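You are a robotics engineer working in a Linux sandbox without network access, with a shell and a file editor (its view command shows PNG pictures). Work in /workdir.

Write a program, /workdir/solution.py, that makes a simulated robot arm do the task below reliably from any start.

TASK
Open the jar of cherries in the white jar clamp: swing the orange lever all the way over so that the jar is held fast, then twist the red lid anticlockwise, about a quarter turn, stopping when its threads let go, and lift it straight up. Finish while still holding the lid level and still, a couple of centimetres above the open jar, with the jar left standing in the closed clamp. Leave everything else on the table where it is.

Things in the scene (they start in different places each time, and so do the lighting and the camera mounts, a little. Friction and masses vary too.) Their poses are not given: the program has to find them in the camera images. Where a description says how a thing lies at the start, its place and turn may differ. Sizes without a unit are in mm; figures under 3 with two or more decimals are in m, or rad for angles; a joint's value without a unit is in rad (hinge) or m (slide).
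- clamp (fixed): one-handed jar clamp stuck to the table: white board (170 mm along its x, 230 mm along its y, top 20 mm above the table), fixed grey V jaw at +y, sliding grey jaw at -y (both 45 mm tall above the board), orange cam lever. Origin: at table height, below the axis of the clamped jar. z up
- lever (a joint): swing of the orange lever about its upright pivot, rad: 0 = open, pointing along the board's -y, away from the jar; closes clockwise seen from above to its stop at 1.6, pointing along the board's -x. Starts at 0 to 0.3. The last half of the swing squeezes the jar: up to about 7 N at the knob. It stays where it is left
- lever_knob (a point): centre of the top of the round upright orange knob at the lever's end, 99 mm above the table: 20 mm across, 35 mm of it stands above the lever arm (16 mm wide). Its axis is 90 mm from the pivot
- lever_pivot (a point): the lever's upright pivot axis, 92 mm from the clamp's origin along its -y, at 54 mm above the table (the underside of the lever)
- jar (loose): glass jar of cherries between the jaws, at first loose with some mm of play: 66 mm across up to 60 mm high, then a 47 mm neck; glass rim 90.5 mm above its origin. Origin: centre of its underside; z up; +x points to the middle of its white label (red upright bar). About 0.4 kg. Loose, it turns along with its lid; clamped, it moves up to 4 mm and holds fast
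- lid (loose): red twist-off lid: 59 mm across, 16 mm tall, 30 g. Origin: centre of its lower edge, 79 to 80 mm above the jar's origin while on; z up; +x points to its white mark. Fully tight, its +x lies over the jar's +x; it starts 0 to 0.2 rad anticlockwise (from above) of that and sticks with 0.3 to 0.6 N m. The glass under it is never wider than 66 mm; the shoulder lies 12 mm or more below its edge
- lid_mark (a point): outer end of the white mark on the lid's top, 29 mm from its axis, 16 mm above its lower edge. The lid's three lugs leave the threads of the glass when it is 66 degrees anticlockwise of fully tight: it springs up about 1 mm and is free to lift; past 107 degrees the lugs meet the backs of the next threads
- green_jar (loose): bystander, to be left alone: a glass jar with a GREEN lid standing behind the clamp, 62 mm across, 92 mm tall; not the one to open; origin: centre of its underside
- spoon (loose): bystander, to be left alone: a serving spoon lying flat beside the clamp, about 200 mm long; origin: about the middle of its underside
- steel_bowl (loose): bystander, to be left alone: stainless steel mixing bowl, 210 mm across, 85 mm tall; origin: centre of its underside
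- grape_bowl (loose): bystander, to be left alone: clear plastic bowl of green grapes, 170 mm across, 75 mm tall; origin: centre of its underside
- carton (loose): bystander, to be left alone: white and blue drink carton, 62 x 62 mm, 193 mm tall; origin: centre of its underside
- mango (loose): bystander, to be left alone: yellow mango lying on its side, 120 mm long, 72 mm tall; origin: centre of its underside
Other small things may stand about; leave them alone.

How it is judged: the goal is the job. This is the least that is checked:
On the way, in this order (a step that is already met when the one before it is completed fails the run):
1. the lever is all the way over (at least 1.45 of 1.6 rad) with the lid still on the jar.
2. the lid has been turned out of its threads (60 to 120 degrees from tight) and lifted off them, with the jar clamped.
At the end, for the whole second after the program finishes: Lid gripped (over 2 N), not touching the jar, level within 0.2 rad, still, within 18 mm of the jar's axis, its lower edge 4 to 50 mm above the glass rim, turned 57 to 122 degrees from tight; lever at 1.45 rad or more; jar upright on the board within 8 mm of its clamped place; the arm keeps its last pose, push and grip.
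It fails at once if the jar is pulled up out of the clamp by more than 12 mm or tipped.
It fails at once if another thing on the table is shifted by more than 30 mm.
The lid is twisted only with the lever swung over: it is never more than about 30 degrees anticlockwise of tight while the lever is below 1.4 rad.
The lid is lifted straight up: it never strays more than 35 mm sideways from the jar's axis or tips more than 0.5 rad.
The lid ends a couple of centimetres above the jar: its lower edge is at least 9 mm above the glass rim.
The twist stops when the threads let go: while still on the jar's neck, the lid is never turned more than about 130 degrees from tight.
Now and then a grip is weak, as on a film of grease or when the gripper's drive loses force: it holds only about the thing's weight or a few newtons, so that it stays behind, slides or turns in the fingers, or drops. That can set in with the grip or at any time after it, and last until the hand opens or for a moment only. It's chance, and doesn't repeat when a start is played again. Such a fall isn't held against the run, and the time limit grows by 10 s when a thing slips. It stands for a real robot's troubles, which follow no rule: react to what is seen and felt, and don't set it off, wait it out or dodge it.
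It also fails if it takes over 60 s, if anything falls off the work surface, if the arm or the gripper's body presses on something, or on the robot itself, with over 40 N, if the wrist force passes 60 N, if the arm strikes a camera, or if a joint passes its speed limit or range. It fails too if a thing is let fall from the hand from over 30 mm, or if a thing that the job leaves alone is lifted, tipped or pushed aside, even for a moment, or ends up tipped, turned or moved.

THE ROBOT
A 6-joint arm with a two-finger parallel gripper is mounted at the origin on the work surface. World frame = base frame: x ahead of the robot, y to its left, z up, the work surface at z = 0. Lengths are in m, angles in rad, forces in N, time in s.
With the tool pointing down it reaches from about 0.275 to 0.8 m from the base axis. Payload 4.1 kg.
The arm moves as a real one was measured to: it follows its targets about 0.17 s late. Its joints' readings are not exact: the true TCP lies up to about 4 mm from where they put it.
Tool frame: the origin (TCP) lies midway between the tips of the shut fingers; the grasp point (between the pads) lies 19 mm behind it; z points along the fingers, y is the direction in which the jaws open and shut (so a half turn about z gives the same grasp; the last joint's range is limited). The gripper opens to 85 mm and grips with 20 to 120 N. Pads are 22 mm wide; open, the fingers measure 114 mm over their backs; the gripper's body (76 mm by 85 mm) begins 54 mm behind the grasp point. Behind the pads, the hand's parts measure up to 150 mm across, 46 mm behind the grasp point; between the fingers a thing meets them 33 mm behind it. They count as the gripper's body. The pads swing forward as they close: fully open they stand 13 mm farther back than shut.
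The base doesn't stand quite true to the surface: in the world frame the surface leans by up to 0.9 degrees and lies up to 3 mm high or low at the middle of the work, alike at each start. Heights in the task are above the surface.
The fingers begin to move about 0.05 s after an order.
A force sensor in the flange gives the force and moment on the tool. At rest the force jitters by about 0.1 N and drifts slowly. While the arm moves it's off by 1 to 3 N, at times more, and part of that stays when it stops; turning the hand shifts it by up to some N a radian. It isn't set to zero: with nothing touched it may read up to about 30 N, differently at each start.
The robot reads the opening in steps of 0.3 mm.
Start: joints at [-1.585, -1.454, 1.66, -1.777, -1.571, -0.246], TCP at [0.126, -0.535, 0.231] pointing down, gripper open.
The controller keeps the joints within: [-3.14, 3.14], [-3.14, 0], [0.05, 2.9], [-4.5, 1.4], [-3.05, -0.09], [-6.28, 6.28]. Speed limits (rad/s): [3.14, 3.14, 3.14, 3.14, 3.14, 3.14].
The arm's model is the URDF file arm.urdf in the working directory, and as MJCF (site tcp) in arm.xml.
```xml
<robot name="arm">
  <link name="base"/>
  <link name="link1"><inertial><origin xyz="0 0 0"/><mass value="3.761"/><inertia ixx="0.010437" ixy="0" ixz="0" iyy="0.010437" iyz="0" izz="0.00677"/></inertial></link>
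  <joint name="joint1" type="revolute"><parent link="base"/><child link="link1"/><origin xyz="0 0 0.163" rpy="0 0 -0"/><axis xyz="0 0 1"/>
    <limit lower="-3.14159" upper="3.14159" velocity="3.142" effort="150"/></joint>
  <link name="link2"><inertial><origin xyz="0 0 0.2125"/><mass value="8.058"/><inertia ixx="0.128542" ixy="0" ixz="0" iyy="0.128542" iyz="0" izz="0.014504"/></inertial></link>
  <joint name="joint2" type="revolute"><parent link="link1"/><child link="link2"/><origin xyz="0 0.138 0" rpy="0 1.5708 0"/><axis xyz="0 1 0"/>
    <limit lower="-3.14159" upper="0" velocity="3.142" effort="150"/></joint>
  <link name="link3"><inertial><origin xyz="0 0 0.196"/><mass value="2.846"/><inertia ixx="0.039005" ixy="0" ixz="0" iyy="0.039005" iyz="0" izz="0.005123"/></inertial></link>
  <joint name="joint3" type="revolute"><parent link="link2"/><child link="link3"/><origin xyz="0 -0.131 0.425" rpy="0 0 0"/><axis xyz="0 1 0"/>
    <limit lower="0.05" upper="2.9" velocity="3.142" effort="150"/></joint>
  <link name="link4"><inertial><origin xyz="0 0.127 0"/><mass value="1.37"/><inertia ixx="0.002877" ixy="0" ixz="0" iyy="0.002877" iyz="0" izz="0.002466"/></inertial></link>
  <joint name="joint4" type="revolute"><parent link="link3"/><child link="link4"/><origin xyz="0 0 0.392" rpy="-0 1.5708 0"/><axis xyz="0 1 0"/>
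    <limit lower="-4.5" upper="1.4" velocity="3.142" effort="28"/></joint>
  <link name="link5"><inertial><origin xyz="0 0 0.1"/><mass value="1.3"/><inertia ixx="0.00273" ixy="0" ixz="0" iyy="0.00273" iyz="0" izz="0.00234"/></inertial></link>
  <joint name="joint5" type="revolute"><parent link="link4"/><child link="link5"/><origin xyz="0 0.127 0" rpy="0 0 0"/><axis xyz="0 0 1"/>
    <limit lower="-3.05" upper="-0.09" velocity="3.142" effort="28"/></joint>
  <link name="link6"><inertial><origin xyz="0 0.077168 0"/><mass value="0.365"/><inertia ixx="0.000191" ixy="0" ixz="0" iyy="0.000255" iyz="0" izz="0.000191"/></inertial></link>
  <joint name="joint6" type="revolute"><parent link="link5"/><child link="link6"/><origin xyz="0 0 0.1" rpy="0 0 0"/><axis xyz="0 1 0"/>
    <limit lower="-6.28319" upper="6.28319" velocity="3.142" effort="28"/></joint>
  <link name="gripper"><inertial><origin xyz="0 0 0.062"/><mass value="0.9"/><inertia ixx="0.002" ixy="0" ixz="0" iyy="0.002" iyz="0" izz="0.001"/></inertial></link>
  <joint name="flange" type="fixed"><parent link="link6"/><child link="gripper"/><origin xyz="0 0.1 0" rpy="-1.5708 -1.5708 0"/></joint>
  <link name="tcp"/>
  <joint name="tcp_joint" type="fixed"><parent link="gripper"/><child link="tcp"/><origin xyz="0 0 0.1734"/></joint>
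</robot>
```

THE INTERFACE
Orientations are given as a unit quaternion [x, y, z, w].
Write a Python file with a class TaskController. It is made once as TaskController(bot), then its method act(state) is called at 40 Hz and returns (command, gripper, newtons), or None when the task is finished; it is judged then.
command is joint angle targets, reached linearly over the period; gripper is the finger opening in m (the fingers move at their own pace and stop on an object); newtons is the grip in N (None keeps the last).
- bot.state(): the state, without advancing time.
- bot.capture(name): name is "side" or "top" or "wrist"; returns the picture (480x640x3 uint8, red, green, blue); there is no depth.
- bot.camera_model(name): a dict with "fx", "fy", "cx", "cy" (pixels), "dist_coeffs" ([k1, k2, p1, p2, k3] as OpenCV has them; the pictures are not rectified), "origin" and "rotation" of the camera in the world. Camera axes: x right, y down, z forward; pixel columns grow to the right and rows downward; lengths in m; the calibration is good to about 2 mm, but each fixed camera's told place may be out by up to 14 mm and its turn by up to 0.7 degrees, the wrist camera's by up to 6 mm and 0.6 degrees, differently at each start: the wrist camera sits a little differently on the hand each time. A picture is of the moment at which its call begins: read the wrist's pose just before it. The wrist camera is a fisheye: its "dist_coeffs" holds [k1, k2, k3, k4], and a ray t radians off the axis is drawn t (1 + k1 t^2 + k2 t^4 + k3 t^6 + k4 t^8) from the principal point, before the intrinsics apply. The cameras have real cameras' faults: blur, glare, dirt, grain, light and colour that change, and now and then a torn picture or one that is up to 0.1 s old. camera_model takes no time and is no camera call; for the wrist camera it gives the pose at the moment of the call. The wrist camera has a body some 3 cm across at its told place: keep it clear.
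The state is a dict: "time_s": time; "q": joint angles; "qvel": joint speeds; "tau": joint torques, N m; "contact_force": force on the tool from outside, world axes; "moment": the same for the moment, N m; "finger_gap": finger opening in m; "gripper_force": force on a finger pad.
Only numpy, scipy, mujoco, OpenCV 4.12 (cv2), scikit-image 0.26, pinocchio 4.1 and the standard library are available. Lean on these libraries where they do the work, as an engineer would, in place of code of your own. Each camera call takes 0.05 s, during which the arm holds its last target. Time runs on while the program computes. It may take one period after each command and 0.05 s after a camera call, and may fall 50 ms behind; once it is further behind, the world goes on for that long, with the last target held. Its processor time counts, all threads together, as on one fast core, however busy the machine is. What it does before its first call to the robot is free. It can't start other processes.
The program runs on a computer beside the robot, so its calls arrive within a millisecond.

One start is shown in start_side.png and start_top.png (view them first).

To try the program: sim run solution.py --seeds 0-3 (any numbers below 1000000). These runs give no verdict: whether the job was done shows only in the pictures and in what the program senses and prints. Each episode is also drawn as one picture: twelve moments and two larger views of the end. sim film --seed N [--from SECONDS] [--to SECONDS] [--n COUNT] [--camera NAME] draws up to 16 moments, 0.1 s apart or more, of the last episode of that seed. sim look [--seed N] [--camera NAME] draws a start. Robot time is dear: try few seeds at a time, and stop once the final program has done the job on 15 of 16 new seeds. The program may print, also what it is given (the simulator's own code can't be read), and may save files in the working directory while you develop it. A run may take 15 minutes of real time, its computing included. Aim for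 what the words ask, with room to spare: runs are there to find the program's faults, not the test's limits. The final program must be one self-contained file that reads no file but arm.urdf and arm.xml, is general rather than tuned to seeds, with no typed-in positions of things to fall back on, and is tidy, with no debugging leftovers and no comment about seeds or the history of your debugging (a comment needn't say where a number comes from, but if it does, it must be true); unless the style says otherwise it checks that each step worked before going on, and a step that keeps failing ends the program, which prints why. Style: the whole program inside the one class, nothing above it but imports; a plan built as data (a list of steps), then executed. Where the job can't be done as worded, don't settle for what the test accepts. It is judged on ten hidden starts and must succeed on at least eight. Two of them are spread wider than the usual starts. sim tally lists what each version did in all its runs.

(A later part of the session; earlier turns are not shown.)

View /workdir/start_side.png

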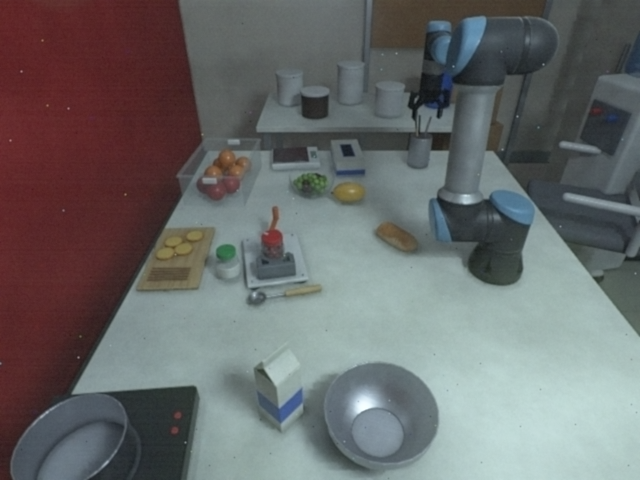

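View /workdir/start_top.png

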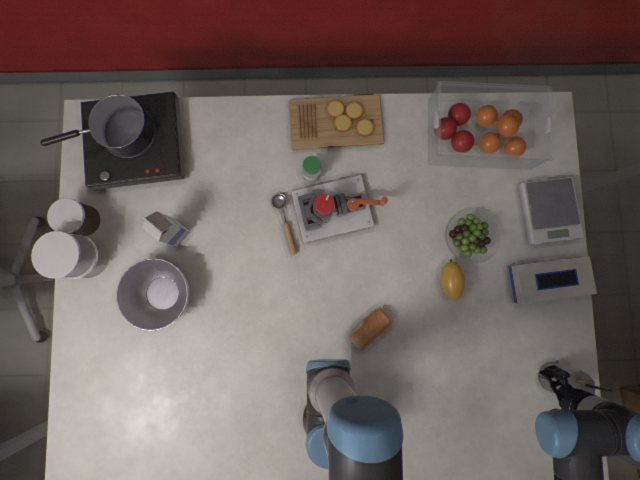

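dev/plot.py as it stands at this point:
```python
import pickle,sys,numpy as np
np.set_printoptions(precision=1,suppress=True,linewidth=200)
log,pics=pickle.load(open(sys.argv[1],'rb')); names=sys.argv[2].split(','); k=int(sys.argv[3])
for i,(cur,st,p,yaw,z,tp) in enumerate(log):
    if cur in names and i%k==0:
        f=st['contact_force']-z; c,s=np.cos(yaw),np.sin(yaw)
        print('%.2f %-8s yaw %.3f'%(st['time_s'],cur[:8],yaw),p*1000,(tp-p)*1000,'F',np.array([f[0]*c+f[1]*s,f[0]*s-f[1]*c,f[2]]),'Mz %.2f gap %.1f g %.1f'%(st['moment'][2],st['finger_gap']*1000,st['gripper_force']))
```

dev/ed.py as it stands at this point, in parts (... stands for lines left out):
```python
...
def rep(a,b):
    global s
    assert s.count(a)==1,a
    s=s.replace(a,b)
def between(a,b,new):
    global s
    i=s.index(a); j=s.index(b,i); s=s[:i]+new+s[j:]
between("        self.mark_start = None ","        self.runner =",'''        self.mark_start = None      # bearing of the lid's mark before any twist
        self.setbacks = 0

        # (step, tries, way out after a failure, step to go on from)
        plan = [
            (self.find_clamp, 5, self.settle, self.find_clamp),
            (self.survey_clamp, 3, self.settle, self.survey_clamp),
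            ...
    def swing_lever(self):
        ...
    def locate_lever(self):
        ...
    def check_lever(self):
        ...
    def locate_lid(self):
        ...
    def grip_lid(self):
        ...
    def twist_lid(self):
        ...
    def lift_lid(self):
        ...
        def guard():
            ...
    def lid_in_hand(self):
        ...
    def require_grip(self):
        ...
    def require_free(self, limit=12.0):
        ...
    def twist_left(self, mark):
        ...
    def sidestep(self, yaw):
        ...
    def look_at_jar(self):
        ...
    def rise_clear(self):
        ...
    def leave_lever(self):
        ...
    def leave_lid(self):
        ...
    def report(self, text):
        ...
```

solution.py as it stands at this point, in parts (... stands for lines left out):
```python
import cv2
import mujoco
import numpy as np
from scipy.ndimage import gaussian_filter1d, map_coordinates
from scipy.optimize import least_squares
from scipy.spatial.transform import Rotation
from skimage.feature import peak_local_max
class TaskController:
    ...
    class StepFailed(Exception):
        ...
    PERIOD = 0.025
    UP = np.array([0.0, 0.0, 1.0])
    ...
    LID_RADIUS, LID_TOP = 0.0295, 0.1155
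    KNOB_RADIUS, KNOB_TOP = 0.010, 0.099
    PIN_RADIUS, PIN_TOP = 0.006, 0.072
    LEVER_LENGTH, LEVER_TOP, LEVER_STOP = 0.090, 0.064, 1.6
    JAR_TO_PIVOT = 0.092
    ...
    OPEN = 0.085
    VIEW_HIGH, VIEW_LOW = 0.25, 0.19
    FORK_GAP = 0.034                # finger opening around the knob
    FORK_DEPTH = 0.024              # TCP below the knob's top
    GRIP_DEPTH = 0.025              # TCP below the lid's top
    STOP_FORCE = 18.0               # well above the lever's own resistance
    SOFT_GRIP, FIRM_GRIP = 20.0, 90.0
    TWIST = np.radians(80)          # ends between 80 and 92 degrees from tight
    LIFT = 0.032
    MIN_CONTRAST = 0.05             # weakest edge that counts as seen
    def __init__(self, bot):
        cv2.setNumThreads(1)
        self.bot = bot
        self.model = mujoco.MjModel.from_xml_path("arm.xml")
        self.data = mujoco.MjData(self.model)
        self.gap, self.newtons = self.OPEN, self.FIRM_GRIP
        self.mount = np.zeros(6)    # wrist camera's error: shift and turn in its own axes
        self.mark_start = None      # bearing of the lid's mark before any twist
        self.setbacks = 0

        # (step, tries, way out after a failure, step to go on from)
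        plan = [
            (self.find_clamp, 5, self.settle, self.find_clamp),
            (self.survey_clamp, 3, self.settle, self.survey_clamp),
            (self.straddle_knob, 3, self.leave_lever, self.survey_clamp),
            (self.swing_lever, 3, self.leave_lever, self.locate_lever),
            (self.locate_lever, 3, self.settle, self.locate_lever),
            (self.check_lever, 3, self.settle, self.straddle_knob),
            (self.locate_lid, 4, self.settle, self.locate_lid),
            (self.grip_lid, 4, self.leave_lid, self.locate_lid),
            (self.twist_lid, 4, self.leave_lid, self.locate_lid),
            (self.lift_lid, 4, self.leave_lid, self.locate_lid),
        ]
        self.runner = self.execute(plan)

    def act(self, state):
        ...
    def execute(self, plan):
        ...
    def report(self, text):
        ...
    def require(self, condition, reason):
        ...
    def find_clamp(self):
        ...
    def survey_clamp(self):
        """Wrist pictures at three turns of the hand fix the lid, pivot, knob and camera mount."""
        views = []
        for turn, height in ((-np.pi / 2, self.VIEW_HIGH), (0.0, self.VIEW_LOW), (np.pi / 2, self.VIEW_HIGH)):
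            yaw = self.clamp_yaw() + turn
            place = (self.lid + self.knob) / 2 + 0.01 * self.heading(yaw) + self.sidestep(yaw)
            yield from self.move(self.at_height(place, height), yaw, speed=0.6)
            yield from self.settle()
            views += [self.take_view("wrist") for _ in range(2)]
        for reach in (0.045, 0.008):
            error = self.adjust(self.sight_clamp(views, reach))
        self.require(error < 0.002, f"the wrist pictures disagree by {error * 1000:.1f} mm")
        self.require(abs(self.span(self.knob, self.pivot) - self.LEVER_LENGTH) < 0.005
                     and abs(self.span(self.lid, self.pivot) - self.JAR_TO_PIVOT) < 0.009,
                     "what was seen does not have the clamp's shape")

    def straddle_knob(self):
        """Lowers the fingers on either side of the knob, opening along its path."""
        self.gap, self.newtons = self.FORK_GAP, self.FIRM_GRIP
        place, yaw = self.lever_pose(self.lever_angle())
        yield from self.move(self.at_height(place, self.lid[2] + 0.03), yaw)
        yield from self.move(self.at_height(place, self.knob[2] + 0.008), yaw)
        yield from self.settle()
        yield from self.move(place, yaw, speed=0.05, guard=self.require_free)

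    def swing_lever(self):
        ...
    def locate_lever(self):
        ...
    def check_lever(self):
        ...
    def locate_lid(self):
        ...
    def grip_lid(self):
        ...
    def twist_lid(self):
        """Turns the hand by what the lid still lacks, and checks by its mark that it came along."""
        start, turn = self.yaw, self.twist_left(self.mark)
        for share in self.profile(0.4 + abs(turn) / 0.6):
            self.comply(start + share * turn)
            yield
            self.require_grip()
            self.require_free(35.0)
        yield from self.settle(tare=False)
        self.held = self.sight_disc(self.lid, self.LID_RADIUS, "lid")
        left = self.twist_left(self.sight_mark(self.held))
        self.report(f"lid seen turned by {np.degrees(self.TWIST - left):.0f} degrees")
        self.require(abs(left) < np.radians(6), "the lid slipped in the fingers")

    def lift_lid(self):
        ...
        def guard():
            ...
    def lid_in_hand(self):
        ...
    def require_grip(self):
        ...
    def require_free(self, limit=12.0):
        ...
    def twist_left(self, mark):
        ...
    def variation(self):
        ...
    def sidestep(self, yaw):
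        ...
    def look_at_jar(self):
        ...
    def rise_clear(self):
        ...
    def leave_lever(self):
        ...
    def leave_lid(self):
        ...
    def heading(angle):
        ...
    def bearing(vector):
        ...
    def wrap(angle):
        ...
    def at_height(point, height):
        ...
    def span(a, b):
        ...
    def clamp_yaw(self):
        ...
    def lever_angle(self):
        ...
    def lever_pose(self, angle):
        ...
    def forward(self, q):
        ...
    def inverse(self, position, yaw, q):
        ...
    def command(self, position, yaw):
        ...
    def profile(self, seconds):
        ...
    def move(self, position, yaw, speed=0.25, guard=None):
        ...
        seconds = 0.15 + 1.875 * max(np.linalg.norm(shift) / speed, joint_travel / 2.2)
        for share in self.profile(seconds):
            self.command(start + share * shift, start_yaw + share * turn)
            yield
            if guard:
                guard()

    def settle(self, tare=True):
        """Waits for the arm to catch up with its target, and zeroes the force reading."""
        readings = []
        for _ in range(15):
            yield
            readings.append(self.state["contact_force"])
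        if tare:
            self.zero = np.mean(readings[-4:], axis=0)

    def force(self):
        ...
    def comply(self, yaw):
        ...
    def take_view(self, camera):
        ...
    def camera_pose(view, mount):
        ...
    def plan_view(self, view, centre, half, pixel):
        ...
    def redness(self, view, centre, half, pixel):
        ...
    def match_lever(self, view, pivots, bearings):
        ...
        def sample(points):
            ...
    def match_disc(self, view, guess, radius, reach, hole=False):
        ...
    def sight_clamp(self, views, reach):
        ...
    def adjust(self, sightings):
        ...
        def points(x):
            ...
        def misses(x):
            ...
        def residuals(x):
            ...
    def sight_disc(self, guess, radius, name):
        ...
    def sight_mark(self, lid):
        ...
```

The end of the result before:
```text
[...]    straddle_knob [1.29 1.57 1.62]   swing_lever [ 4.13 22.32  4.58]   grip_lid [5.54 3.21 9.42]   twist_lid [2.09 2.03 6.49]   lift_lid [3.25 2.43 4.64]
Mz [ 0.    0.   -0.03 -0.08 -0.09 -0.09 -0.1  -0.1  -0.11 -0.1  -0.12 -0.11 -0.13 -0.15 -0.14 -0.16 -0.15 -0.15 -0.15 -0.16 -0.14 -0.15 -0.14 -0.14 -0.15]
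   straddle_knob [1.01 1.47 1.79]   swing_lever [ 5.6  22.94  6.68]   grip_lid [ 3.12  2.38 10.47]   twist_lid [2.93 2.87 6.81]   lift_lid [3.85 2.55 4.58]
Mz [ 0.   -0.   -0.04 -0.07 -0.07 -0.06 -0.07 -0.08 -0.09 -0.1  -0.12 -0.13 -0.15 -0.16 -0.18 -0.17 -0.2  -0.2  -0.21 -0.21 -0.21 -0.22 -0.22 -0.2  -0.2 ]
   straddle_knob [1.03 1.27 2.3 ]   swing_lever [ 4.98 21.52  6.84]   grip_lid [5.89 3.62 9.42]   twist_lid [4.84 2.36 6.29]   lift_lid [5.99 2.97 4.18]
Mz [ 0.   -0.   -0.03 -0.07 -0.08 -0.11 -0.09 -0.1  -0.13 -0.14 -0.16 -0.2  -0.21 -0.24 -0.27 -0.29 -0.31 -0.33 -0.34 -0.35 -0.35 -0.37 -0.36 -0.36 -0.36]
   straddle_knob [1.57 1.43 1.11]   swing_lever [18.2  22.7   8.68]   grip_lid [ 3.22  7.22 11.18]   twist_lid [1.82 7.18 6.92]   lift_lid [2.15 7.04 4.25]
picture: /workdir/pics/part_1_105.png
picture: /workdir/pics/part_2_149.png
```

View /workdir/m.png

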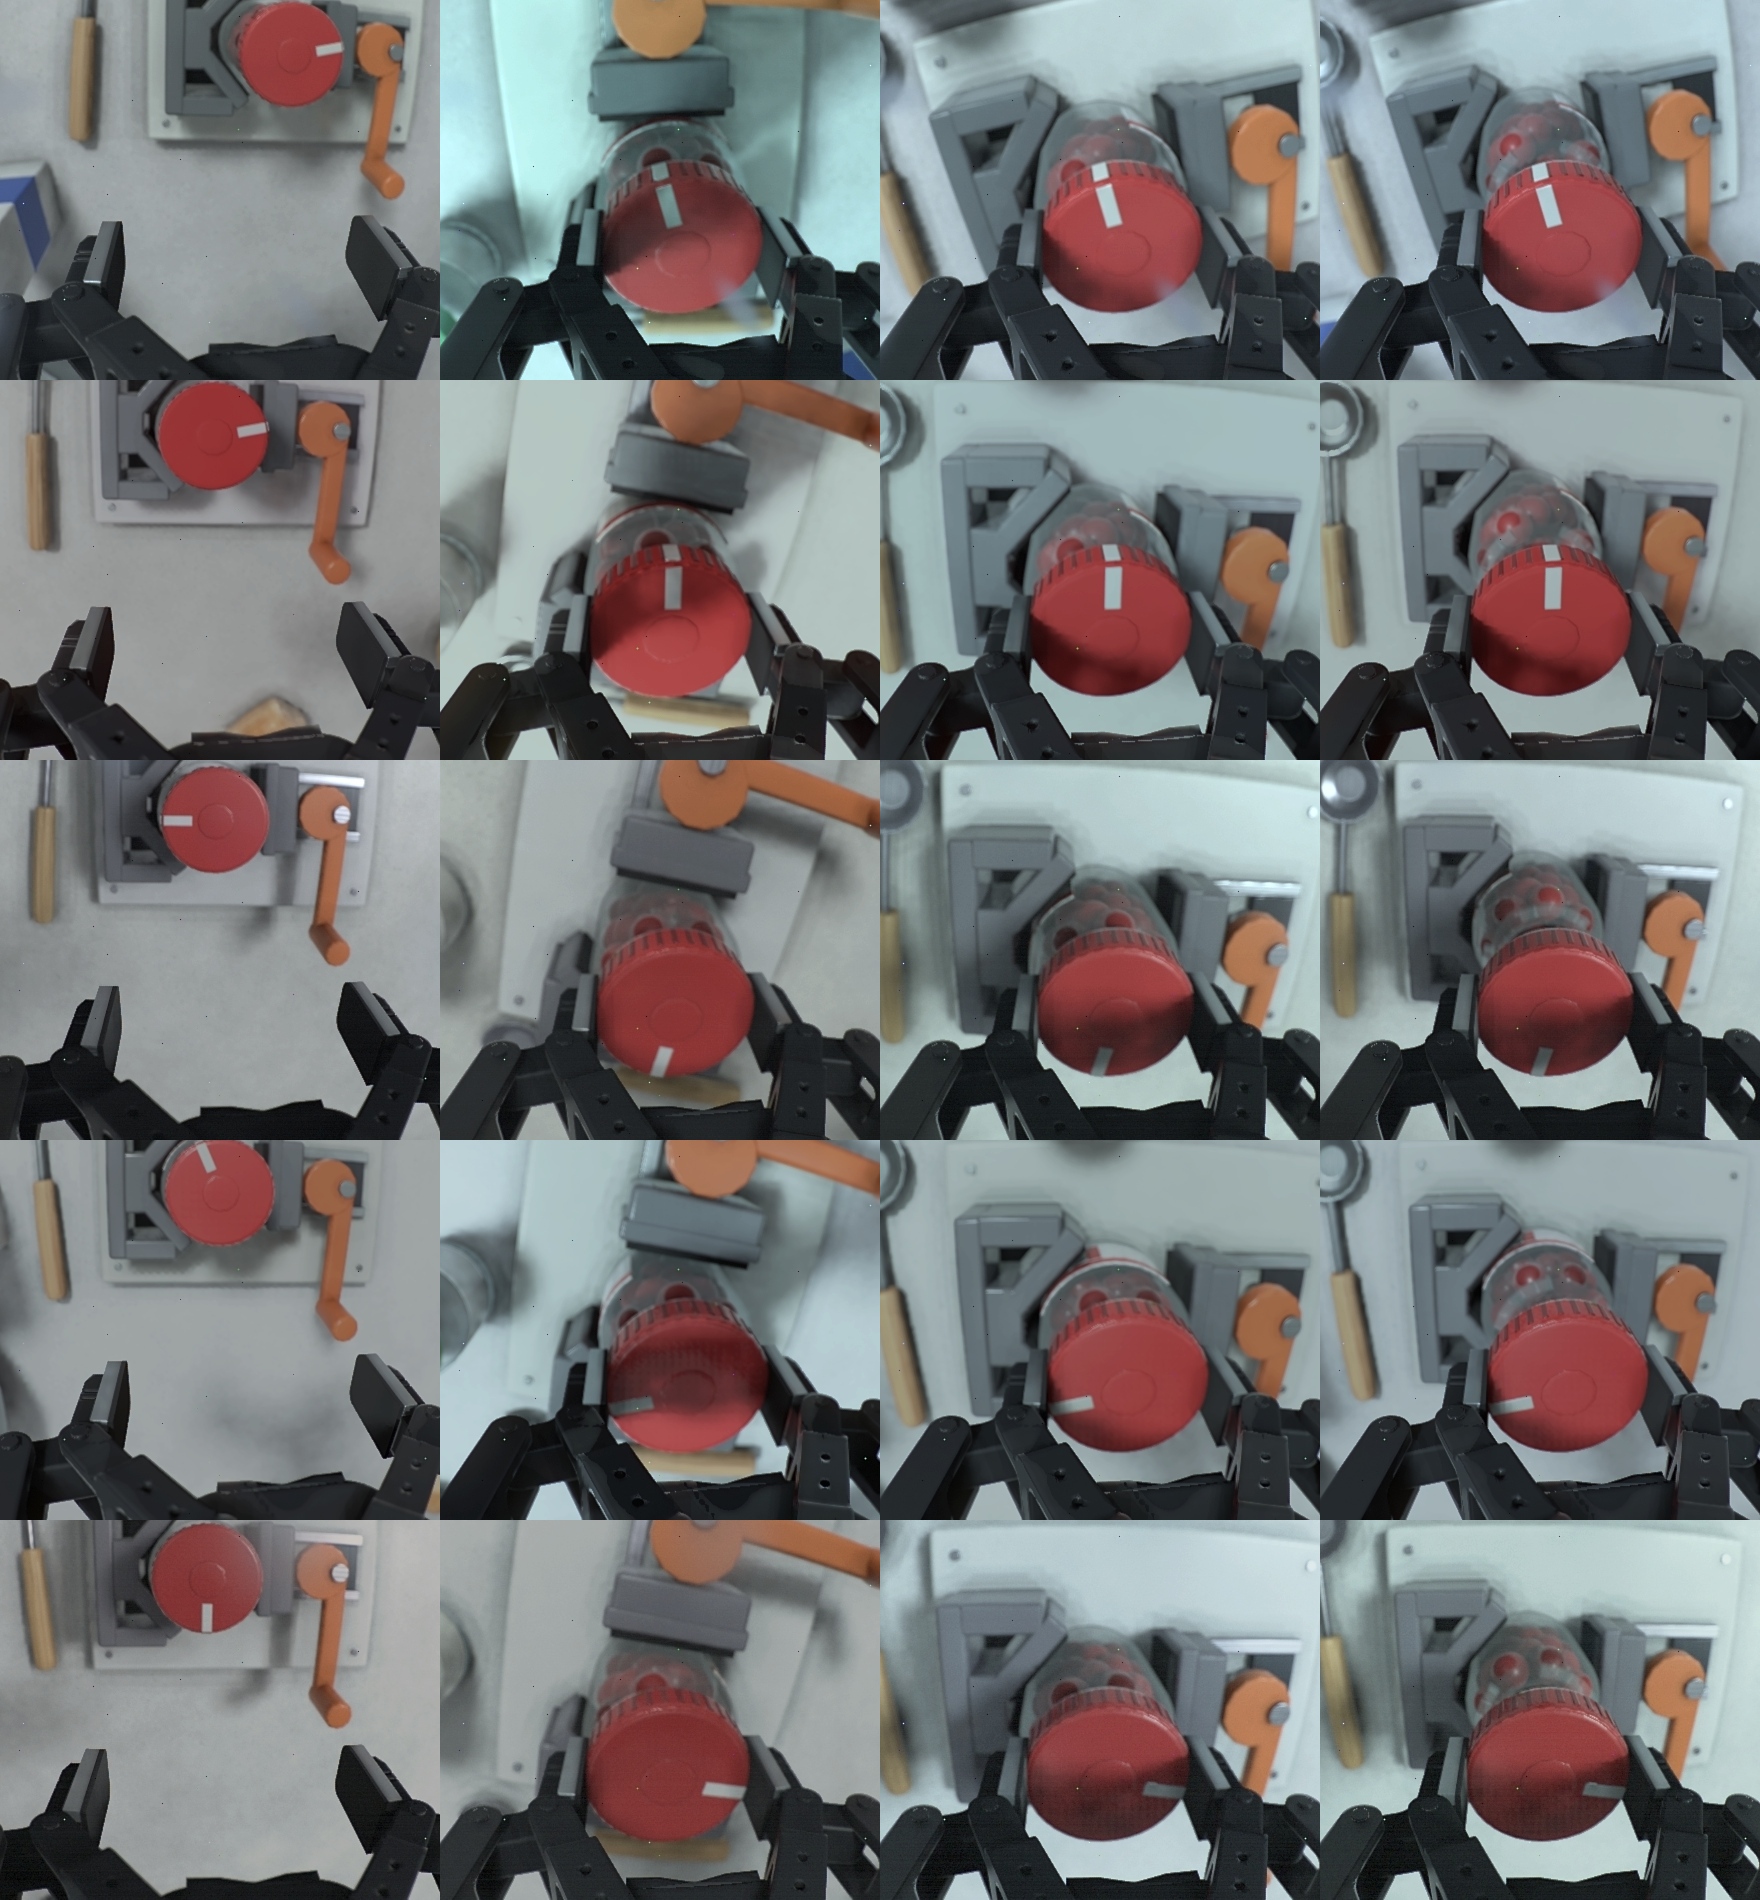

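```bash
cd /workdir; python3 dev/plot.py data/run_1799219376735.pk swing_lever 5;  python3 dev/plot.py data/run_1799219324891.pk swing_lever 8
```

View /workdir/pics/part_2_149.png

```text
9.60 swing_le yaw 1.463 [ 455.5 -225.3   75.3] [-0.   0.   0.8] F [ 0.2  0.5 -0.2] Mz -0.42 gap 33.9 g 0.0
9.72 swing_le yaw 1.460 [ 455.3 -225.3   75.3] [ 0.2 -0.   0.2] F [0.3 0.4 0.3] Mz -0.42 gap 33.9 g 0.0
9.85 swing_le yaw 1.451 [ 454.4 -225.2   75.3] [ 0.9 -0.1  0. ] F [0.2 0.3 0.4] Mz -0.42 gap 33.9 g 0.0
9.97 swing_le yaw 1.428 [ 452.5 -224.9   75.3] [ 2.3 -0.3  0. ] F [0.3 0.3 0.3] Mz -0.42 gap 33.9 g 0.0
10.10 swing_le yaw 1.391 [ 449.2 -224.4   75.3] [ 4.1 -0.6  0. ] F [-0.   0.3  0.1] Mz -0.42 gap 33.9 g 0.0
10.22 swing_le yaw 1.338 [ 444.5 -223.4   75.3] [ 6.1 -1.2 -0. ] F [-0.   0.3  0.3] Mz -0.41 gap 33.9 g 0.0
10.35 swing_le yaw 1.268 [ 438.4 -221.8   75.3] [ 8.3 -2.   0. ] F [ 1.1  3.9 -1.5] Mz -0.41 gap 33.9 g 1.6
10.47 swing_le yaw 1.185 [ 431.3 -219.2   75.3] [10.1 -3.2  0.1] F [ 2.6  4.4 -0.9] Mz -0.39 gap 33.9 g 1.6
10.60 swing_le yaw 1.088 [ 423.5 -215.6   75.3] [11.4 -4.7  0.1] F [ 3.5  3.9 -0.2] Mz -0.40 gap 33.9 g 1.5
10.72 swing_le yaw 0.983 [ 415.3 -210.7   75.3] [12.2 -6.4  0.2] F [ 4.5  4.2 -0.1] Mz -0.38 gap 33.9 g 1.6
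10.85 swing_le yaw 0.871 [ 407.3 -204.7   75.3] [12.3 -8.2  0.2] F [ 5.3  4.6 -0. ] Mz -0.38 gap 33.9 g 1.5
10.97 swing_le yaw 0.758 [ 399.9 -197.7   75.3] [11.7 -9.7  0.2] F [7.2 3.8 0.9] Mz -0.36 gap 33.9 g 1.5
11.10 swing_le yaw 0.646 [ 393.4 -190.    75.3] [ 10.6 -11.    0.3] F [6.8 4.2 1.4] Mz -0.37 gap 33.9 g 1.5
11.22 swing_le yaw 0.541 [ 388.1 -182.2   75.3] [  9.1 -11.6   0.3] F [6.9 3.4 1.2] Mz -0.35 gap 33.9 g 1.6
11.35 swing_le yaw 0.444 [ 384.  -174.5   75.3] [  7.4 -11.6   0.4] F [7.5 3.5 0.9] Mz -0.34 gap 33.9 g 1.7
11.47 swing_le yaw 0.360 [ 381.  -167.6   75.3] [  5.7 -11.    0.4] F [8.4 4.8 1.6] Mz -0.31 gap 33.9 g 1.8
11.60 swing_le yaw 0.291 [ 379.  -161.7   75.3] [ 4.1 -9.7  0.4] F [8.9 5.  1.7] Mz -0.29 gap 33.9 g 1.9
11.72 swing_le yaw 0.238 [ 377.8 -157.    75.3] [ 2.9 -8.1  0.4] F [9.4 4.8 1.5] Mz -0.28 gap 33.9 g 2.0
11.85 swing_le yaw 0.200 [ 377.  -153.8   75.3] [ 2.  -6.2  0.5] F [10.5  5.2  2.5] Mz -0.28 gap 34.1 g 2.1
11.97 swing_le yaw 0.178 [ 376.7 -151.8   75.3] [ 1.4 -4.3  0.5] F [9.6 5.2 2.3] Mz -0.26 gap 34.1 g 2.1
12.10 swing_le yaw 0.168 [ 376.5 -150.9   75.3] [ 1.  -2.6  0.5] F [9.8 5.3 2.1] Mz -0.27 gap 34.1 g 2.1
12.22 swing_le yaw 0.166 [ 376.5 -150.7   75.3] [ 0.7 -1.3  0.5] F [9.5 5.5 1.8] Mz -0.26 gap 34.1 g 2.1
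12.35 swing_le yaw 0.158 [ 376.4 -150.    75.3] [ 0.7 -1.4  0.5] F [9.8 5.3 2.1] Mz -0.26 gap 34.1 g 2.2
12.47 swing_le yaw 0.148 [ 376.2 -149.1   75.3] [ 0.7 -1.7  0.5] F [10.2  5.3  2.2] Mz -0.26 gap 34.1 g 2.2
12.60 swing_le yaw 0.138 [ 376.1 -148.2   75.3] [ 0.7 -1.8  0.5] F [10.1  5.4  2.8] Mz -0.26 gap 34.1 g 2.2
12.72 swing_le yaw 0.128 [ 376.  -147.4   75.3] [ 0.7 -1.9  0.5] F [9.8 5.7 2.6] Mz -0.25 gap 34.1 g 2.2
12.85 swing_le yaw 0.118 [ 375.9 -146.5   75.3] [ 0.7 -1.9  0.5] F [10.3  5.8  2.8] Mz -0.25 gap 34.1 g 2.2
12.97 swing_le yaw 0.108 [ 375.8 -145.6   75.3] [ 0.7 -1.9  0.5] F [10.   5.8  2.3] Mz -0.24 gap 34.1 g 2.2
13.10 swing_le yaw 0.098 [ 375.7 -144.7   75.3] [ 0.6 -1.9  0.5] F [10.6  5.6  2.7] Mz -0.26 gap 34.1 g 2.3
13.22 swing_le yaw 0.088 [ 375.6 -143.8   75.3] [ 0.6 -1.9  0.5] F [10.1  5.4  2.3] Mz -0.26 gap 34.1 g 2.3
13.35 swing_le yaw 0.078 [ 375.5 -142.9   75.3] [ 0.6 -1.9  0.5] F [9.8 5.5 3.1] Mz -0.24 gap 34.1 g 2.3
13.47 swing_le yaw 0.068 [ 375.4 -142.    75.3] [ 0.6 -1.9  0.5] F [9.9 6.1 3.1] Mz -0.23 gap 34.1 g 2.3
13.60 swing_le yaw 0.058 [ 375.4 -141.1   75.3] [ 0.6 -1.9  0.5] F [9.8 5.7 2.4] Mz -0.24 gap 34.1 g 2.3
13.72 swing_le yaw 0.048 [ 375.3 -140.2   75.3] [ 0.6 -1.9  0.5] F [9.8 5.6 2.7] Mz -0.24 gap 34.1 g 2.4
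13.85 swing_le yaw 0.038 [ 375.3 -139.3   75.3] [ 0.6 -2.   0.5] F [10.2  5.8  2.6] Mz -0.24 gap 34.1 g 2.4
13.97 swing_le yaw 0.028 [ 375.3 -138.4   75.3] [ 0.7 -2.3  0.6] F [13.  12.7 -1.5] Mz -0.20 gap 34.1 g 5.9
14.10 swing_le yaw 0.027 [ 375.3 -138.2   75.3] [ 0.7 -2.1  0.8] F [16.6 20.1 -6.5] Mz -0.16 gap 34.1 g 9.6
14.22 swing_le yaw 0.087 [ 375.6 -143.7   75.3] [0.5 3.2 0.8] F [14.8 20.9 -7.1] Mz -0.15 gap 34.1 g 9.6
14.35 swing_le yaw 0.100 [ 375.7 -144.8   75.4] [-0.1  3.   0.1] F [6.6 1.2 0.8] Mz -0.28 gap 33.9 g 0.0
14.47 swing_le yaw 0.100 [ 375.7 -144.8   78.2] [-0.1  0.9 -2.7] F [ 6.1  0.7 -0.2] Mz -0.30 gap 33.9 g 0.0
14.60 swing_le yaw 0.100 [ 375.7 -144.8   86.7] [-0.1  0.3 -9.5] F [ 6.8  1.  -0.3] Mz -0.30 gap 33.9 g 0.0
14.72 swing_le yaw 0.100 [ 375.7 -144.8  100.3] [ -0.1   0.1 -17. ] F [ 6.8  0.9 -0.4] Mz -0.31 gap 33.9 g 0.0
14.85 swing_le yaw 0.100 [ 375.7 -144.8  115.9] [  0.   -0.  -21.5] F [ 6.8  1.1 -0.8] Mz -0.30 gap 33.9 g 0.0
14.97 swing_le yaw 0.100 [ 375.7 -144.8  129.5] [  0.1  -0.1 -20.9] F [ 6.6  0.7 -0.4] Mz -0.31 gap 33.9 g 0.0
15.10 swing_le yaw 0.100 [ 375.7 -144.8  138. ] [  0.2  -0.1 -15.4] F [7.  0.7 0. ] Mz -0.32 gap 33.9 g 0.0
15.22 swing_le yaw 0.100 [ 375.7 -144.8  140.7] [ 0.2 -0.1 -7.6] F [7.2 1.3 0.1] Mz -0.31 gap 33.9 g 0.0
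11.00 swing_le yaw 0.947 [580.   60.1  73.3] [ 0.3 -0.2  0.1] F [ 0.3 -0.2 -0.2] Mz 0.12 gap 33.9 g 0.0
11.20 swing_le yaw 0.916 [577.8  61.8  73.3] [ 2.  -1.5  0. ] F [ 0.9  0.1 -0.4] Mz 0.14 gap 33.9 g 0.0
11.40 swing_le yaw 0.845 [572.9  65.8  73.3] [ 4.3 -3.6 -0. ] F [ 0.2 -0.2 -0.1] Mz 0.13 gap 33.9 g 0.0
11.60 swing_le yaw 0.733 [565.8  72.9  73.3] [ 6.6 -6.5  0. ] F [ 1.3  3.3 -2.1] Mz 0.15 gap 33.9 g 1.5
11.80 swing_le yaw 0.585 [557.6  83.5  73.3] [ 7.7 -9.8  0.1] F [ 0.8  4.1 -0.4] Mz 0.15 gap 33.9 g 1.7
12.00 swing_le yaw 0.413 [550.2  97.1  73.3] [  7.1 -12.8   0.1] F [ 0.2  4.1 -0.4] Mz 0.11 gap 33.9 g 1.8
12.20 swing_le yaw 0.232 [545.  112.5  73.3] [  5.2 -14.7   0.2] F [-1.2  4.7  2.8] Mz 0.09 gap 34.1 g 2.2
12.40 swing_le yaw 0.059 [542.8 127.8  73.3] [  2.5 -14.8   0.2] F [-0.4  4.   2.5] Mz 0.08 gap 34.1 g 2.4
12.60 swing_le yaw -0.089 [543.  141.2  73.3] [  0.2 -13.1   0.3] F [-0.6  5.1  4.5] Mz 0.07 gap 34.1 g 2.7
12.80 swing_le yaw -0.201 [544.4 151.2  73.3] [ -1.1 -10.1   0.3] F [-0.7  4.7  4.9] Mz 0.05 gap 34.1 g 2.8
13.00 swing_le yaw -0.271 [545.9 157.3  73.3] [-1.2 -6.6  0.3] F [0.1 4.8 5.4] Mz 0.07 gap 34.1 g 2.9
13.20 swing_le yaw -0.302 [546.7 160.   73.3] [-0.6 -3.4  0.3] F [1.  4.7 4.6] Mz 0.08 gap 34.1 g 2.8
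13.40 swing_le yaw -0.307 [546.8 160.4  73.3] [ 0.1 -1.2  0.3] F [1.6 4.6 4.7] Mz 0.08 gap 34.1 g 2.8
13.60 swing_le yaw -0.323 [547.3 161.8  73.3] [-0.1 -1.8  0.4] F [1.3 4.7 4.6] Mz 0.08 gap 34.1 g 2.8
13.80 swing_le yaw -0.339 [547.8 163.1  73.3] [-0.2 -1.8  0.3] F [1.5 4.9 4.9] Mz 0.07 gap 34.1 g 2.8
14.00 swing_le yaw -0.355 [548.3 164.5  73.3] [-0.2 -1.8  0.3] F [1.7 4.8 5.2] Mz 0.09 gap 34.1 g 2.8
14.20 swing_le yaw -0.371 [548.8 165.8  73.3] [-0.2 -1.9  0.4] F [2.2 4.6 5.2] Mz 0.08 gap 34.1 g 2.9
14.40 swing_le yaw -0.387 [549.3 167.2  73.3] [-0.2 -1.8  0.4] F [1.6 4.9 5.1] Mz 0.06 gap 34.1 g 2.9
14.60 swing_le yaw -0.403 [549.9 168.5  73.3] [-0.3 -1.8  0.4] F [1.4 4.6 4.6] Mz 0.07 gap 34.1 g 2.9
14.80 swing_le yaw -0.419 [550.4 169.8  73.3] [-0.3 -1.8  0.4] F [2.4 5.  5.3] Mz 0.08 gap 34.1 g 2.9
15.00 swing_le yaw -0.435 [551.  171.1  73.3] [-0.3 -1.8  0.3] F [1.7 4.2 5. ] Mz 0.06 gap 34.1 g 2.9
15.20 swing_le yaw -0.451 [551.6 172.4  73.3] [-0.3 -1.8  0.4] F [1.6 4.8 5.2] Mz 0.06 gap 34.1 g 3.0
15.40 swing_le yaw -0.467 [552.3 173.7  73.3] [-0.4 -2.   0.3] F [2.1 8.5 6.3] Mz 0.06 gap 34.1 g 4.8
15.60 swing_le yaw -0.481 [552.8 174.8  73.3] [-0.5 -2.7  0.3] F [ 1.4 19.2 10. ] Mz 0.03 gap 34.1 g 10.2
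15.80 swing_le yaw -0.404 [549.9 168.6  73.3] [2.3 3.1 0.3] F [-0.3 10.3  7.4] Mz 0.02 gap 34.1 g 6.1
16.00 swing_le yaw -0.404 [549.9 168.5  76.2] [ 0.4  0.8 -2.7] F [ 1.  -1.3 -0.1] Mz 0.06 gap 33.9 g 0.0
16.20 swing_le yaw -0.404 [549.9 168.5  92.4] [ -0.1   0.1 -14.2] F [ 0.6 -1.3 -0.8] Mz 0.06 gap 33.9 g 0.0
16.40 swing_le yaw -0.404 [549.9 168.5 116.9] [  0.   -0.  -21.8] F [ 1.5 -1.8 -1.4] Mz 0.07 gap 33.9 g 0.0
16.60 swing_le yaw -0.404 [549.9 168.5 134.8] [  0.2   0.  -16.8] F [ 1.3 -1.7  0.1] Mz 0.05 gap 33.9 g 0.0
16.80 swing_le yaw -0.404 [549.9 168.5 138.8] [ 0.2  0.  -4.9] F [ 0.9 -1.4 -0.4] Mz 0.06 gap 33.9 g 0.0
```

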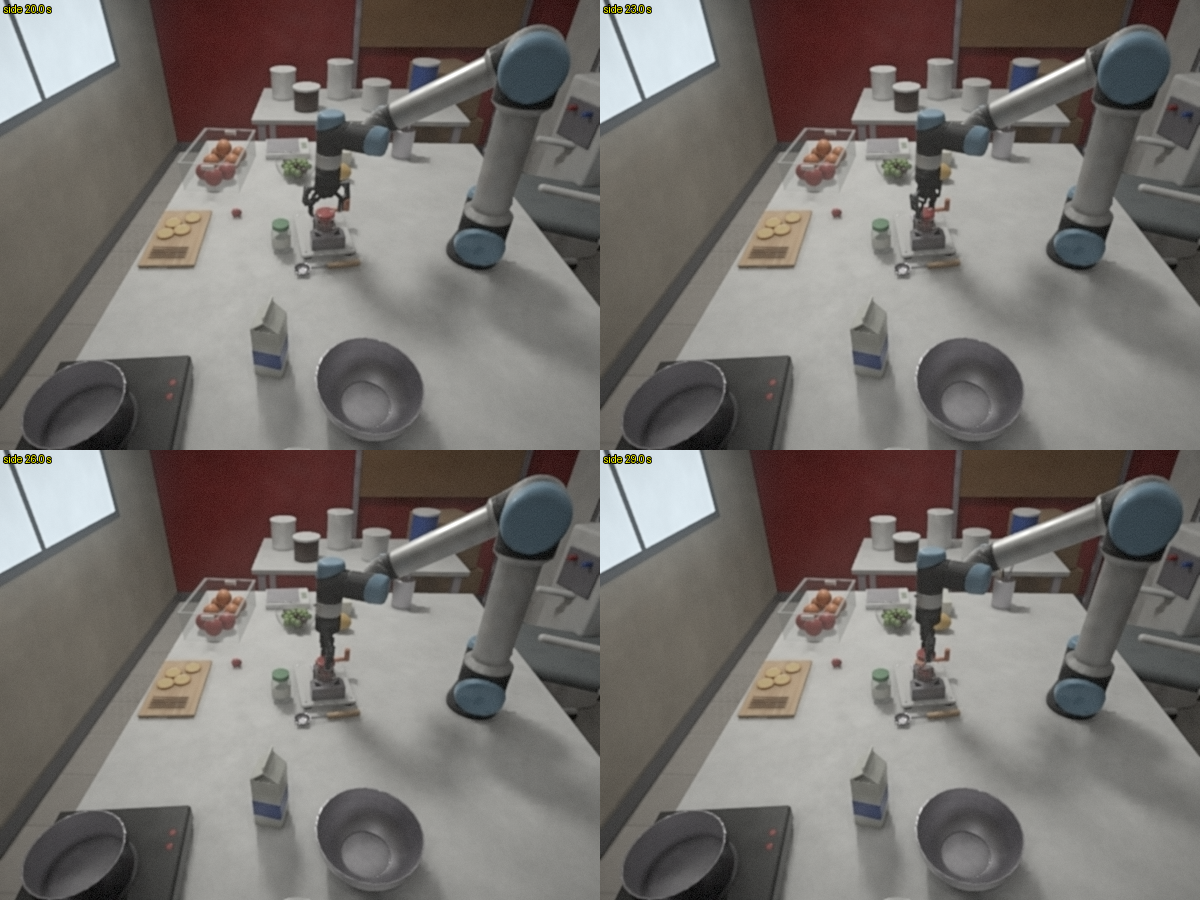

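```bash
cd /workdir; cat > dev/ed4.py <<'E'
exec(open('dev/ed.py').read().split('between("        self.mark_start = None')[0])
rep("self.settle(tare=False)","self.settle()")
rep("def settle(self, tare=True)","def settle(self)")
rep("""        if tare:
            self.zero =""","""        self.zero =""")
rep('''        self.setbacks = 0
''','''        self.setbacks = 0
        self.lid = self.pivot = self.knob = None    # centres of the tops of lid, pivot pin and knob
        self.mark = None            # bearing of the lid's mark as last seen
        self.held = None            # where the gripped lid is seen before the lift
        self.zero = np.zeros(3)     # force reading that counts as no contact
''')
open('solution.py','w').write(s)
E
python3 dev/ed4.py; sed -n 1,300p solution.py; sim run solution.py --seeds 1000-1007
```

```text
import cv2
import mujoco
import numpy as np
from scipy.ndimage import gaussian_filter1d, map_coordinates
from scipy.optimize import least_squares
from scipy.spatial.transform import Rotation
from skimage.feature import peak_local_max


class TaskController:
    """Closes the jar clamp, twists the red lid free and holds it above the jar.

    The hand always points down, so its pose is a position and a yaw (the
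    bearing of the tool's x axis, the side on which the wrist camera sits).
    Steps are generators that yield once a control period and raise
    StepFailed if their check does not pass.
    """

    class StepFailed(Exception):
        pass

    PERIOD = 0.025
    UP = np.array([0.0, 0.0, 1.0])

    # The things, in m and rad; heights are above the table.
    LID_RADIUS, LID_TOP = 0.0295, 0.1155
    KNOB_RADIUS, KNOB_TOP = 0.010, 0.099
    PIN_RADIUS, PIN_TOP = 0.006, 0.072
    LEVER_LENGTH, LEVER_TOP, LEVER_STOP = 0.090, 0.064, 1.6
    JAR_TO_PIVOT = 0.092

    # The way the job is done.
    OPEN = 0.085
    VIEW_HIGH, VIEW_LOW = 0.25, 0.19
    FORK_GAP = 0.034                # finger opening around the knob
    FORK_DEPTH = 0.024              # TCP below the knob's top
    GRIP_DEPTH = 0.025              # TCP below the lid's top
    STOP_FORCE = 18.0               # well above the lever's own resistance
    SOFT_GRIP, FIRM_GRIP = 20.0, 90.0
    TWIST = np.radians(80)          # ends between 80 and 92 degrees from tight
    LIFT = 0.032
    MIN_CONTRAST = 0.05             # weakest edge that counts as seen

    def __init__(self, bot):
        cv2.setNumThreads(1)
        self.bot = bot
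        self.model = mujoco.MjModel.from_xml_path("arm.xml")
        self.data = mujoco.MjData(self.model)
        self.gap, self.newtons = self.OPEN, self.FIRM_GRIP
        self.mount = np.zeros(6)    # wrist camera's error: shift and turn in its own axes
        self.mark_start = None      # bearing of the lid's mark before any twist
        self.setbacks = 0
        self.lid = self.pivot = self.knob = None    # centres of the tops of lid, pivot pin and knob
        self.mark = None            # bearing of the lid's mark as last seen
        self.held = None            # where the gripped lid is seen before the lift
        self.zero = np.zeros(3)     # force reading that counts as no contact

        # (step, tries, way out after a failure, step to go on from)
        plan = [
            (self.find_clamp, 5, self.settle, self.find_clamp),
            (self.survey_clamp, 3, self.settle, self.survey_clamp),
            (self.straddle_knob, 3, self.leave_lever, self.survey_clamp),
            (self.swing_lever, 3, self.leave_lever, self.locate_lever),
            (self.locate_lever, 3, self.settle, self.locate_lever),
            (self.check_lever, 3, self.settle, self.straddle_knob),
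            (self.locate_lid, 4, self.settle, self.locate_lid),
            (self.grip_lid, 4, self.leave_lid, self.locate_lid),
            (self.twist_lid, 4, self.leave_lid, self.locate_lid),
            (self.lift_lid, 4, self.leave_lid, self.locate_lid),
        ]
        self.runner = self.execute(plan)

    def act(self, state):
        self.state = state
        try:
            next(self.runner)
        except StopIteration:
            return None
        return self.q, self.gap, self.newtons

    def execute(self, plan):
        self.q = np.array(self.state["q"])
        self.position, rotation = self.forward(self.q)
        self.yaw = self.bearing(rotation[:, 0])
        steps = [entry[0] for entry in plan]
        failures = [0] * len(plan)
        index = 0
        while index < len(plan):
            step, tries, way_out, resume = plan[index]
            try:
                yield from step()
                index += 1
            except self.StepFailed as reason:
                failures[index] += 1
                self.setbacks += 1
                self.report(f"{step.__name__} failed: {reason}")
                yield from way_out()
                if failures[index] >= tries:
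                    self.report(f"giving up: {step.__name__} failed {tries} times, last because {reason}")
                    return
                index = steps.index(resume)
        self.report("done: the clamp is closed and the lid is held above the jar")

    def report(self, text):
        print(f"{self.state['time_s']:.1f} s: {text}")

    def require(self, condition, reason):
        if not condition:
            raise self.StepFailed(reason)

    # ------------------------------------------------------------------- steps

    def find_clamp(self):
        """Rough places from the top camera: a lid-sized red disc with an orange bar beside it."""
        view = self.take_view("top")
        yield
        pixel, half = 0.003, 280
        centre = self.LID_TOP * self.UP
        y, x = np.mgrid[-15:16, -15:16] * pixel
        disc = np.hypot(x, y) < self.LID_RADIUS
        kernel = (disc / disc.sum() - ~disc / (~disc).sum()).astype(np.float32)
        discs = cv2.filter2D(self.redness(view, centre, half, pixel), -1, kernel)
        sides, swings = (grid.ravel() for grid in np.meshgrid(
            np.radians(np.arange(0, 360, 2.0)), np.arange(-0.05, 0.41, 0.05)))
        candidates = []
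        for peak in peak_local_max(discs, min_distance=8, threshold_abs=0.15, num_peaks=20):
            lid = centre + np.append(peak[::-1] - half, 0) * pixel
            pivots = lid + self.JAR_TO_PIVOT * self.heading(sides)
            best, bar = self.match_lever(view, pivots, sides - swings)
            candidates.append((bar * discs[tuple(peak)], bar, lid, pivots[best], sides[best] - swings[best]))
        self.require(candidates, "no red lid in the top picture")
        _, bar, self.lid, pivot, lever_bearing = max(candidates, key=lambda c: c[0])
        self.require(bar > 0.1, "no orange lever beside a red lid in the top picture")
        self.pivot = self.at_height(pivot, self.PIN_TOP)
        self.knob = self.at_height(pivot + self.LEVER_LENGTH * self.heading(lever_bearing), self.KNOB_TOP)

    def survey_clamp(self):
        """Wrist pictures at three turns of the hand fix the lid, pivot, knob and camera mount."""
        views = []
        for turn, height in ((-np.pi / 2, self.VIEW_HIGH), (0.0, self.VIEW_LOW), (np.pi / 2, self.VIEW_HIGH)):
            yaw = self.clamp_yaw() + turn
            place = (self.lid + self.knob) / 2 + 0.01 * self.heading(yaw) + self.sidestep(yaw)
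            yield from self.move(self.at_height(place, height), yaw, speed=0.6)
            yield from self.settle()
            views += [self.take_view("wrist") for _ in range(2)]
        for reach in (0.045, 0.008):
            error = self.adjust(self.sight_clamp(views, reach))
        self.require(error < 0.002, f"the wrist pictures disagree by {error * 1000:.1f} mm")
        self.require(abs(self.span(self.knob, self.pivot) - self.LEVER_LENGTH) < 0.005
                     and abs(self.span(self.lid, self.pivot) - self.JAR_TO_PIVOT) < 0.009,
                     "what was seen does not have the clamp's shape")

    def straddle_knob(self):
        """Lowers the fingers on either side of the knob, opening along its path."""
        self.gap, self.newtons = self.FORK_GAP, self.FIRM_GRIP
        place, yaw = self.lever_pose(self.lever_angle())
        yield from self.move(self.at_height(place, self.lid[2] + 0.03), yaw)
        yield from self.move(self.at_height(place, self.knob[2] + 0.008), yaw)
        yield from self.settle()
        yield from self.move(place, yaw, speed=0.05, guard=self.require_free)

    def swing_lever(self):
        """Pushes the knob round with one pad, creeping at the end until the stop is felt."""
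        lead = (self.FORK_GAP / 2 - self.KNOB_RADIUS) / self.LEVER_LENGTH
        angle, near_stop = self.lever_angle(), self.LEVER_STOP + lead - 0.12
        if angle < near_stop:
            for share in self.profile(0.5 + (near_stop - angle) / 0.6):
                self.command(*self.lever_pose(angle + share * (near_stop - angle)))
                yield
                self.require_free(25.0)
            angle = near_stop
        while self.force() @ self.heading(self.yaw - np.pi / 2) < self.STOP_FORCE:
            self.require(angle < near_stop + 0.3, "the lever's stop was not felt")
            angle += 0.08 * self.PERIOD
            self.command(*self.lever_pose(angle))
            yield
        yield from self.move(*self.lever_pose(angle - lead))
        yield from self.leave_lever()

    def locate_lever(self):
        """Finds the knob anywhere on its arc, and the lid where the jaws have pushed it."""
        yield from self.look_at_jar()
        bearings = self.clamp_yaw() - np.pi / 2 - np.arange(-0.1, 1.8, 0.02)
        best, _ = self.match_lever(self.take_view("wrist"), np.tile(self.pivot, (len(bearings), 1)), bearings)
        guess = self.at_height(self.pivot + self.LEVER_LENGTH * self.heading(bearings[best]), self.knob[2])
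        knob = self.sight_disc(guess, self.KNOB_RADIUS, "knob")
        self.require(abs(self.span(knob, self.pivot) - self.LEVER_LENGTH) < 0.006, "the knob is not seen on its arc")
        self.knob, self.lid = knob, self.sight_disc(self.lid, self.LID_RADIUS, "lid")

    def check_lever(self):
        self.report(f"lever seen at {self.lever_angle():.2f} rad")
        self.require(self.lever_angle() > self.LEVER_STOP - 0.08, "the lever is not all the way over")
        yield

    def locate_lid(self):
        yield from self.look_at_jar()
        self.lid = self.sight_disc(self.lid, self.LID_RADIUS, "lid")
        self.mark = self.sight_mark(self.lid)
        self.require(abs(self.twist_left(self.mark) - self.TWIST / 2) < self.TWIST / 2 + np.radians(25),
                     "the lid's mark is seen where it cannot be")

    def grip_lid(self):
        """Closes softly so that the hand can centre itself on the lid, then grips firmly.

        The hand is wound back first, so that the twist ends with the orange lever
        out of the way behind the lid's edge in the wrist picture.
        """
        self.gap = self.OPEN
        yaw = self.clamp_yaw() - self.twist_left(self.mark) - 0.25 * self.variation()
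        yield from self.move(self.lid + 0.002 * self.UP, yaw)
        yield from self.settle()
        yield from self.move(self.lid - self.GRIP_DEPTH * self.UP, yaw, speed=0.06, guard=self.require_free)
        yield from self.settle()
        self.gap = 0.0
        for newtons, seconds in ((self.SOFT_GRIP, 0.6), (self.FIRM_GRIP, 0.4)):
            self.newtons = newtons
            for _ in self.profile(seconds):
                self.comply(yaw)
                yield
        self.require_grip()
        mark = self.sight_mark(self.sight_disc(self.lid, self.LID_RADIUS, "lid"))
        self.require(abs(self.wrap(mark - self.mark)) < np.radians(12), "two views of the lid's mark disagree")
        self.mark = mark
        if self.mark_start is None:
            self.mark_start = mark

    def twist_lid(self):
        """Turns the hand by what the lid still lacks, and checks by its mark that it came along."""
        start, turn = self.yaw, self.twist_left(self.mark)
        for share in self.profile(0.4 + abs(turn) / 0.6):
            self.comply(start + share * turn)
            yield
            self.require_grip()
            self.require_free(35.0)
        yield from self.settle()
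        self.held = self.sight_disc(self.lid, self.LID_RADIUS, "lid")
        left = self.twist_left(self.sight_mark(self.held))
        self.report(f"lid seen turned by {np.degrees(self.TWIST - left):.0f} degrees")
        self.require(abs(left) < np.radians(6), "the lid slipped in the fingers")

    def lift_lid(self):
        """Lifts straight up, slowly at first, then checks that the lid kept its place in the hand."""
        def guard():
            self.require_grip()
            self.require_free(15.0)

        start = self.position
        yield from self.move(start + 0.005 * self.UP, self.yaw, speed=0.015, guard=guard)
        yield from self.move(start + self.LIFT * self.UP, self.yaw, speed=0.06, guard=guard)
        expected = self.held + self.LIFT * self.UP
        for _ in range(2):
            yield from self.settle()
            self.require_grip()
            seen = self.sight_disc(expected, self.LID_RADIUS, "lid")
            self.require(self.span(seen, expected) < 0.0025, "the lid shifted in the fingers")
        self.require_grip()

    # ---------------------------------------------------------- parts of steps

    def lid_in_hand(self):
        return abs(self.bot.state()["finger_gap"] - 2 * self.LID_RADIUS) < 0.006

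    def require_grip(self):
        self.require(self.lid_in_hand(), "the lid is not between the fingers")
        self.require(self.bot.state()["gripper_force"] > self.FIRM_GRIP / 3, "the grip is weak")

    def require_free(self, limit=12.0):
        """If the hand meets more than limit, pulls the target back to where the arm is and fails."""
        if np.linalg.norm(self.force()) > limit:
            self.command(self.forward(self.state["q"])[0], self.yaw)
            raise self.StepFailed("the hand met unexpected resistance")

    def twist_left(self, mark):
        return self.TWIST if self.mark_start is None else self.wrap(self.mark_start + self.TWIST - mark)

    def variation(self):
        """Changes after each setback, so that a new try looks past any dirt or glare."""
        return (0, 1, -1)[self.setbacks % 3]

    def sidestep(self, yaw):
        return 0.04 * self.variation() * self.heading(yaw + np.pi / 2)

    def look_at_jar(self):
        yaw = self.clamp_yaw()
        place = self.at_height(self.lid - 0.055 * self.heading(yaw) + self.sidestep(yaw), self.VIEW_LOW)
        if np.linalg.norm(place - self.position) > 0.01:
            yield from self.move(place, yaw, speed=0.35)
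            yield from self.settle()
        yield

    def rise_clear(self):
        yield from self.move(self.at_height(self.position, self.lid[2] + 0.025), self.yaw, speed=0.15)

    def leave_lever(self):
        yield from self.rise_clear()
        self.gap = self.OPEN

    def leave_lid(self):
        """Puts the lid back on the jar if it is still in the hand, lets go and rises clear."""
        yield from self.settle()
seed 1000: ran (38.18 s)
  peaks (forces smoothed over 0.04 s; joint_speed as a share of its limit): {'wrist_N': 26.94, 'joint_speed': 0.6}
  printed:
    17.1 s: lever seen at 1.59 rad
    21.9 s: grip_lid failed: the grip is weak
    33.7 s: lid seen turned by 80 degrees
    36.7 s: done: the clamp is closed and the lid is held above the jar
seed 1001: ran (29.8 s)
  peaks (forces smoothed over 0.04 s; joint_speed as a share of its limit): {'wrist_N': 31.12, 'joint_speed': 0.6}
  printed:
    17.1 s: lever seen at 1.62 rad
    25.4 s: lid seen turned by 83 degrees
    28.4 s: done: the clamp is closed and the lid is held above the jar
seed 1002: ran (29.85 s)
  peaks (forces smoothed over 0.04 s; joint_speed as a share of its limit): {'wrist_N': 22.76, 'joint_speed': 0.6}
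  printed:
    17.1 s: lever seen at 1.60 rad
    25.4 s: lid seen turned by 82 degrees
    28.4 s: done: the clamp is closed and the lid is held above the jar
seed 1003: ran (29.55 s)
  peaks (forces smoothed over 0.04 s; joint_speed as a share of its limit): {'wrist_N': 23.17, 'joint_speed': 0.6}
  printed:
    16.8 s: lever seen at 1.59 rad
    25.1 s: lid seen turned by 81 degrees
    28.1 s: done: the clamp is closed and the lid is held above the jar
seed 1004: ran (32.57 s)
  peaks (forces smoothed over 0.04 s; joint_speed as a share of its limit): {'wrist_N': 22.76, 'joint_speed': 0.6}
  printed:
    17.1 s: locate_lever failed: the knob is not seen on its arc
    18.4 s: locate_lever failed: the knob is not seen on its arc
    20.0 s: lever seen at 1.58 rad
    28.1 s: lid seen turned by 81 degrees
    31.1 s: done: the clamp is closed and the lid is held above the jar
seed 1005: ran (29.47 s)
  peaks (forces smoothed over 0.04 s; joint_speed as a share of its limit): {'wrist_N': 21.01, 'joint_speed': 0.6}
  printed:
    16.8 s: lever seen at 1.58 rad
    25.0 s: lid seen turned by 78 degrees
    28.0 s: done: the clamp is closed and the lid is held above the jar
seed 1006: ran (29.73 s, 0.08 s of it while the program computed)
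  peaks (forces smoothed over 0.04 s; joint_speed as a share of its limit): {'wrist_N': 15.33, 'joint_speed': 0.6}
  printed:
    17.0 s: lever seen at 1.60 rad
    25.3 s: lid seen turned by 79 degrees
    28.3 s: done: the clamp is closed and the lid is held above the jar
seed 1007: ran (37.78 s)
  peaks (forces smoothed over 0.04 s; joint_speed as a share of its limit): {'wrist_N': 18.81, 'joint_speed': 0.6}
  printed:
    16.8 s: lever seen at 1.60 rad
    21.6 s: grip_lid failed: the grip is weak
    33.3 s: lid seen turned by 81 degrees
    36.3 s: done: the clamp is closed and the lid is held above the jar
seed 1000 drawn, picture: /workdir/pics/film_24_1000.png
seed 1001 drawn, picture: /workdir/pics/film_24_1001.png
seed 1002 drawn, picture: /workdir/pics/film_24_1002.png
seed 1003 drawn, picture: /workdir/pics/film_24_1003.png
seed 1004 drawn, picture: /workdir/pics/film_24_1004.png
seed 1005 drawn, picture: /workdir/pics/film_24_1005.png
seed 1006 drawn, picture: /workdir/pics/film_24_1006.png
seed 1007 drawn, picture: /workdir/pics/film_24_1007.png
8 run
```

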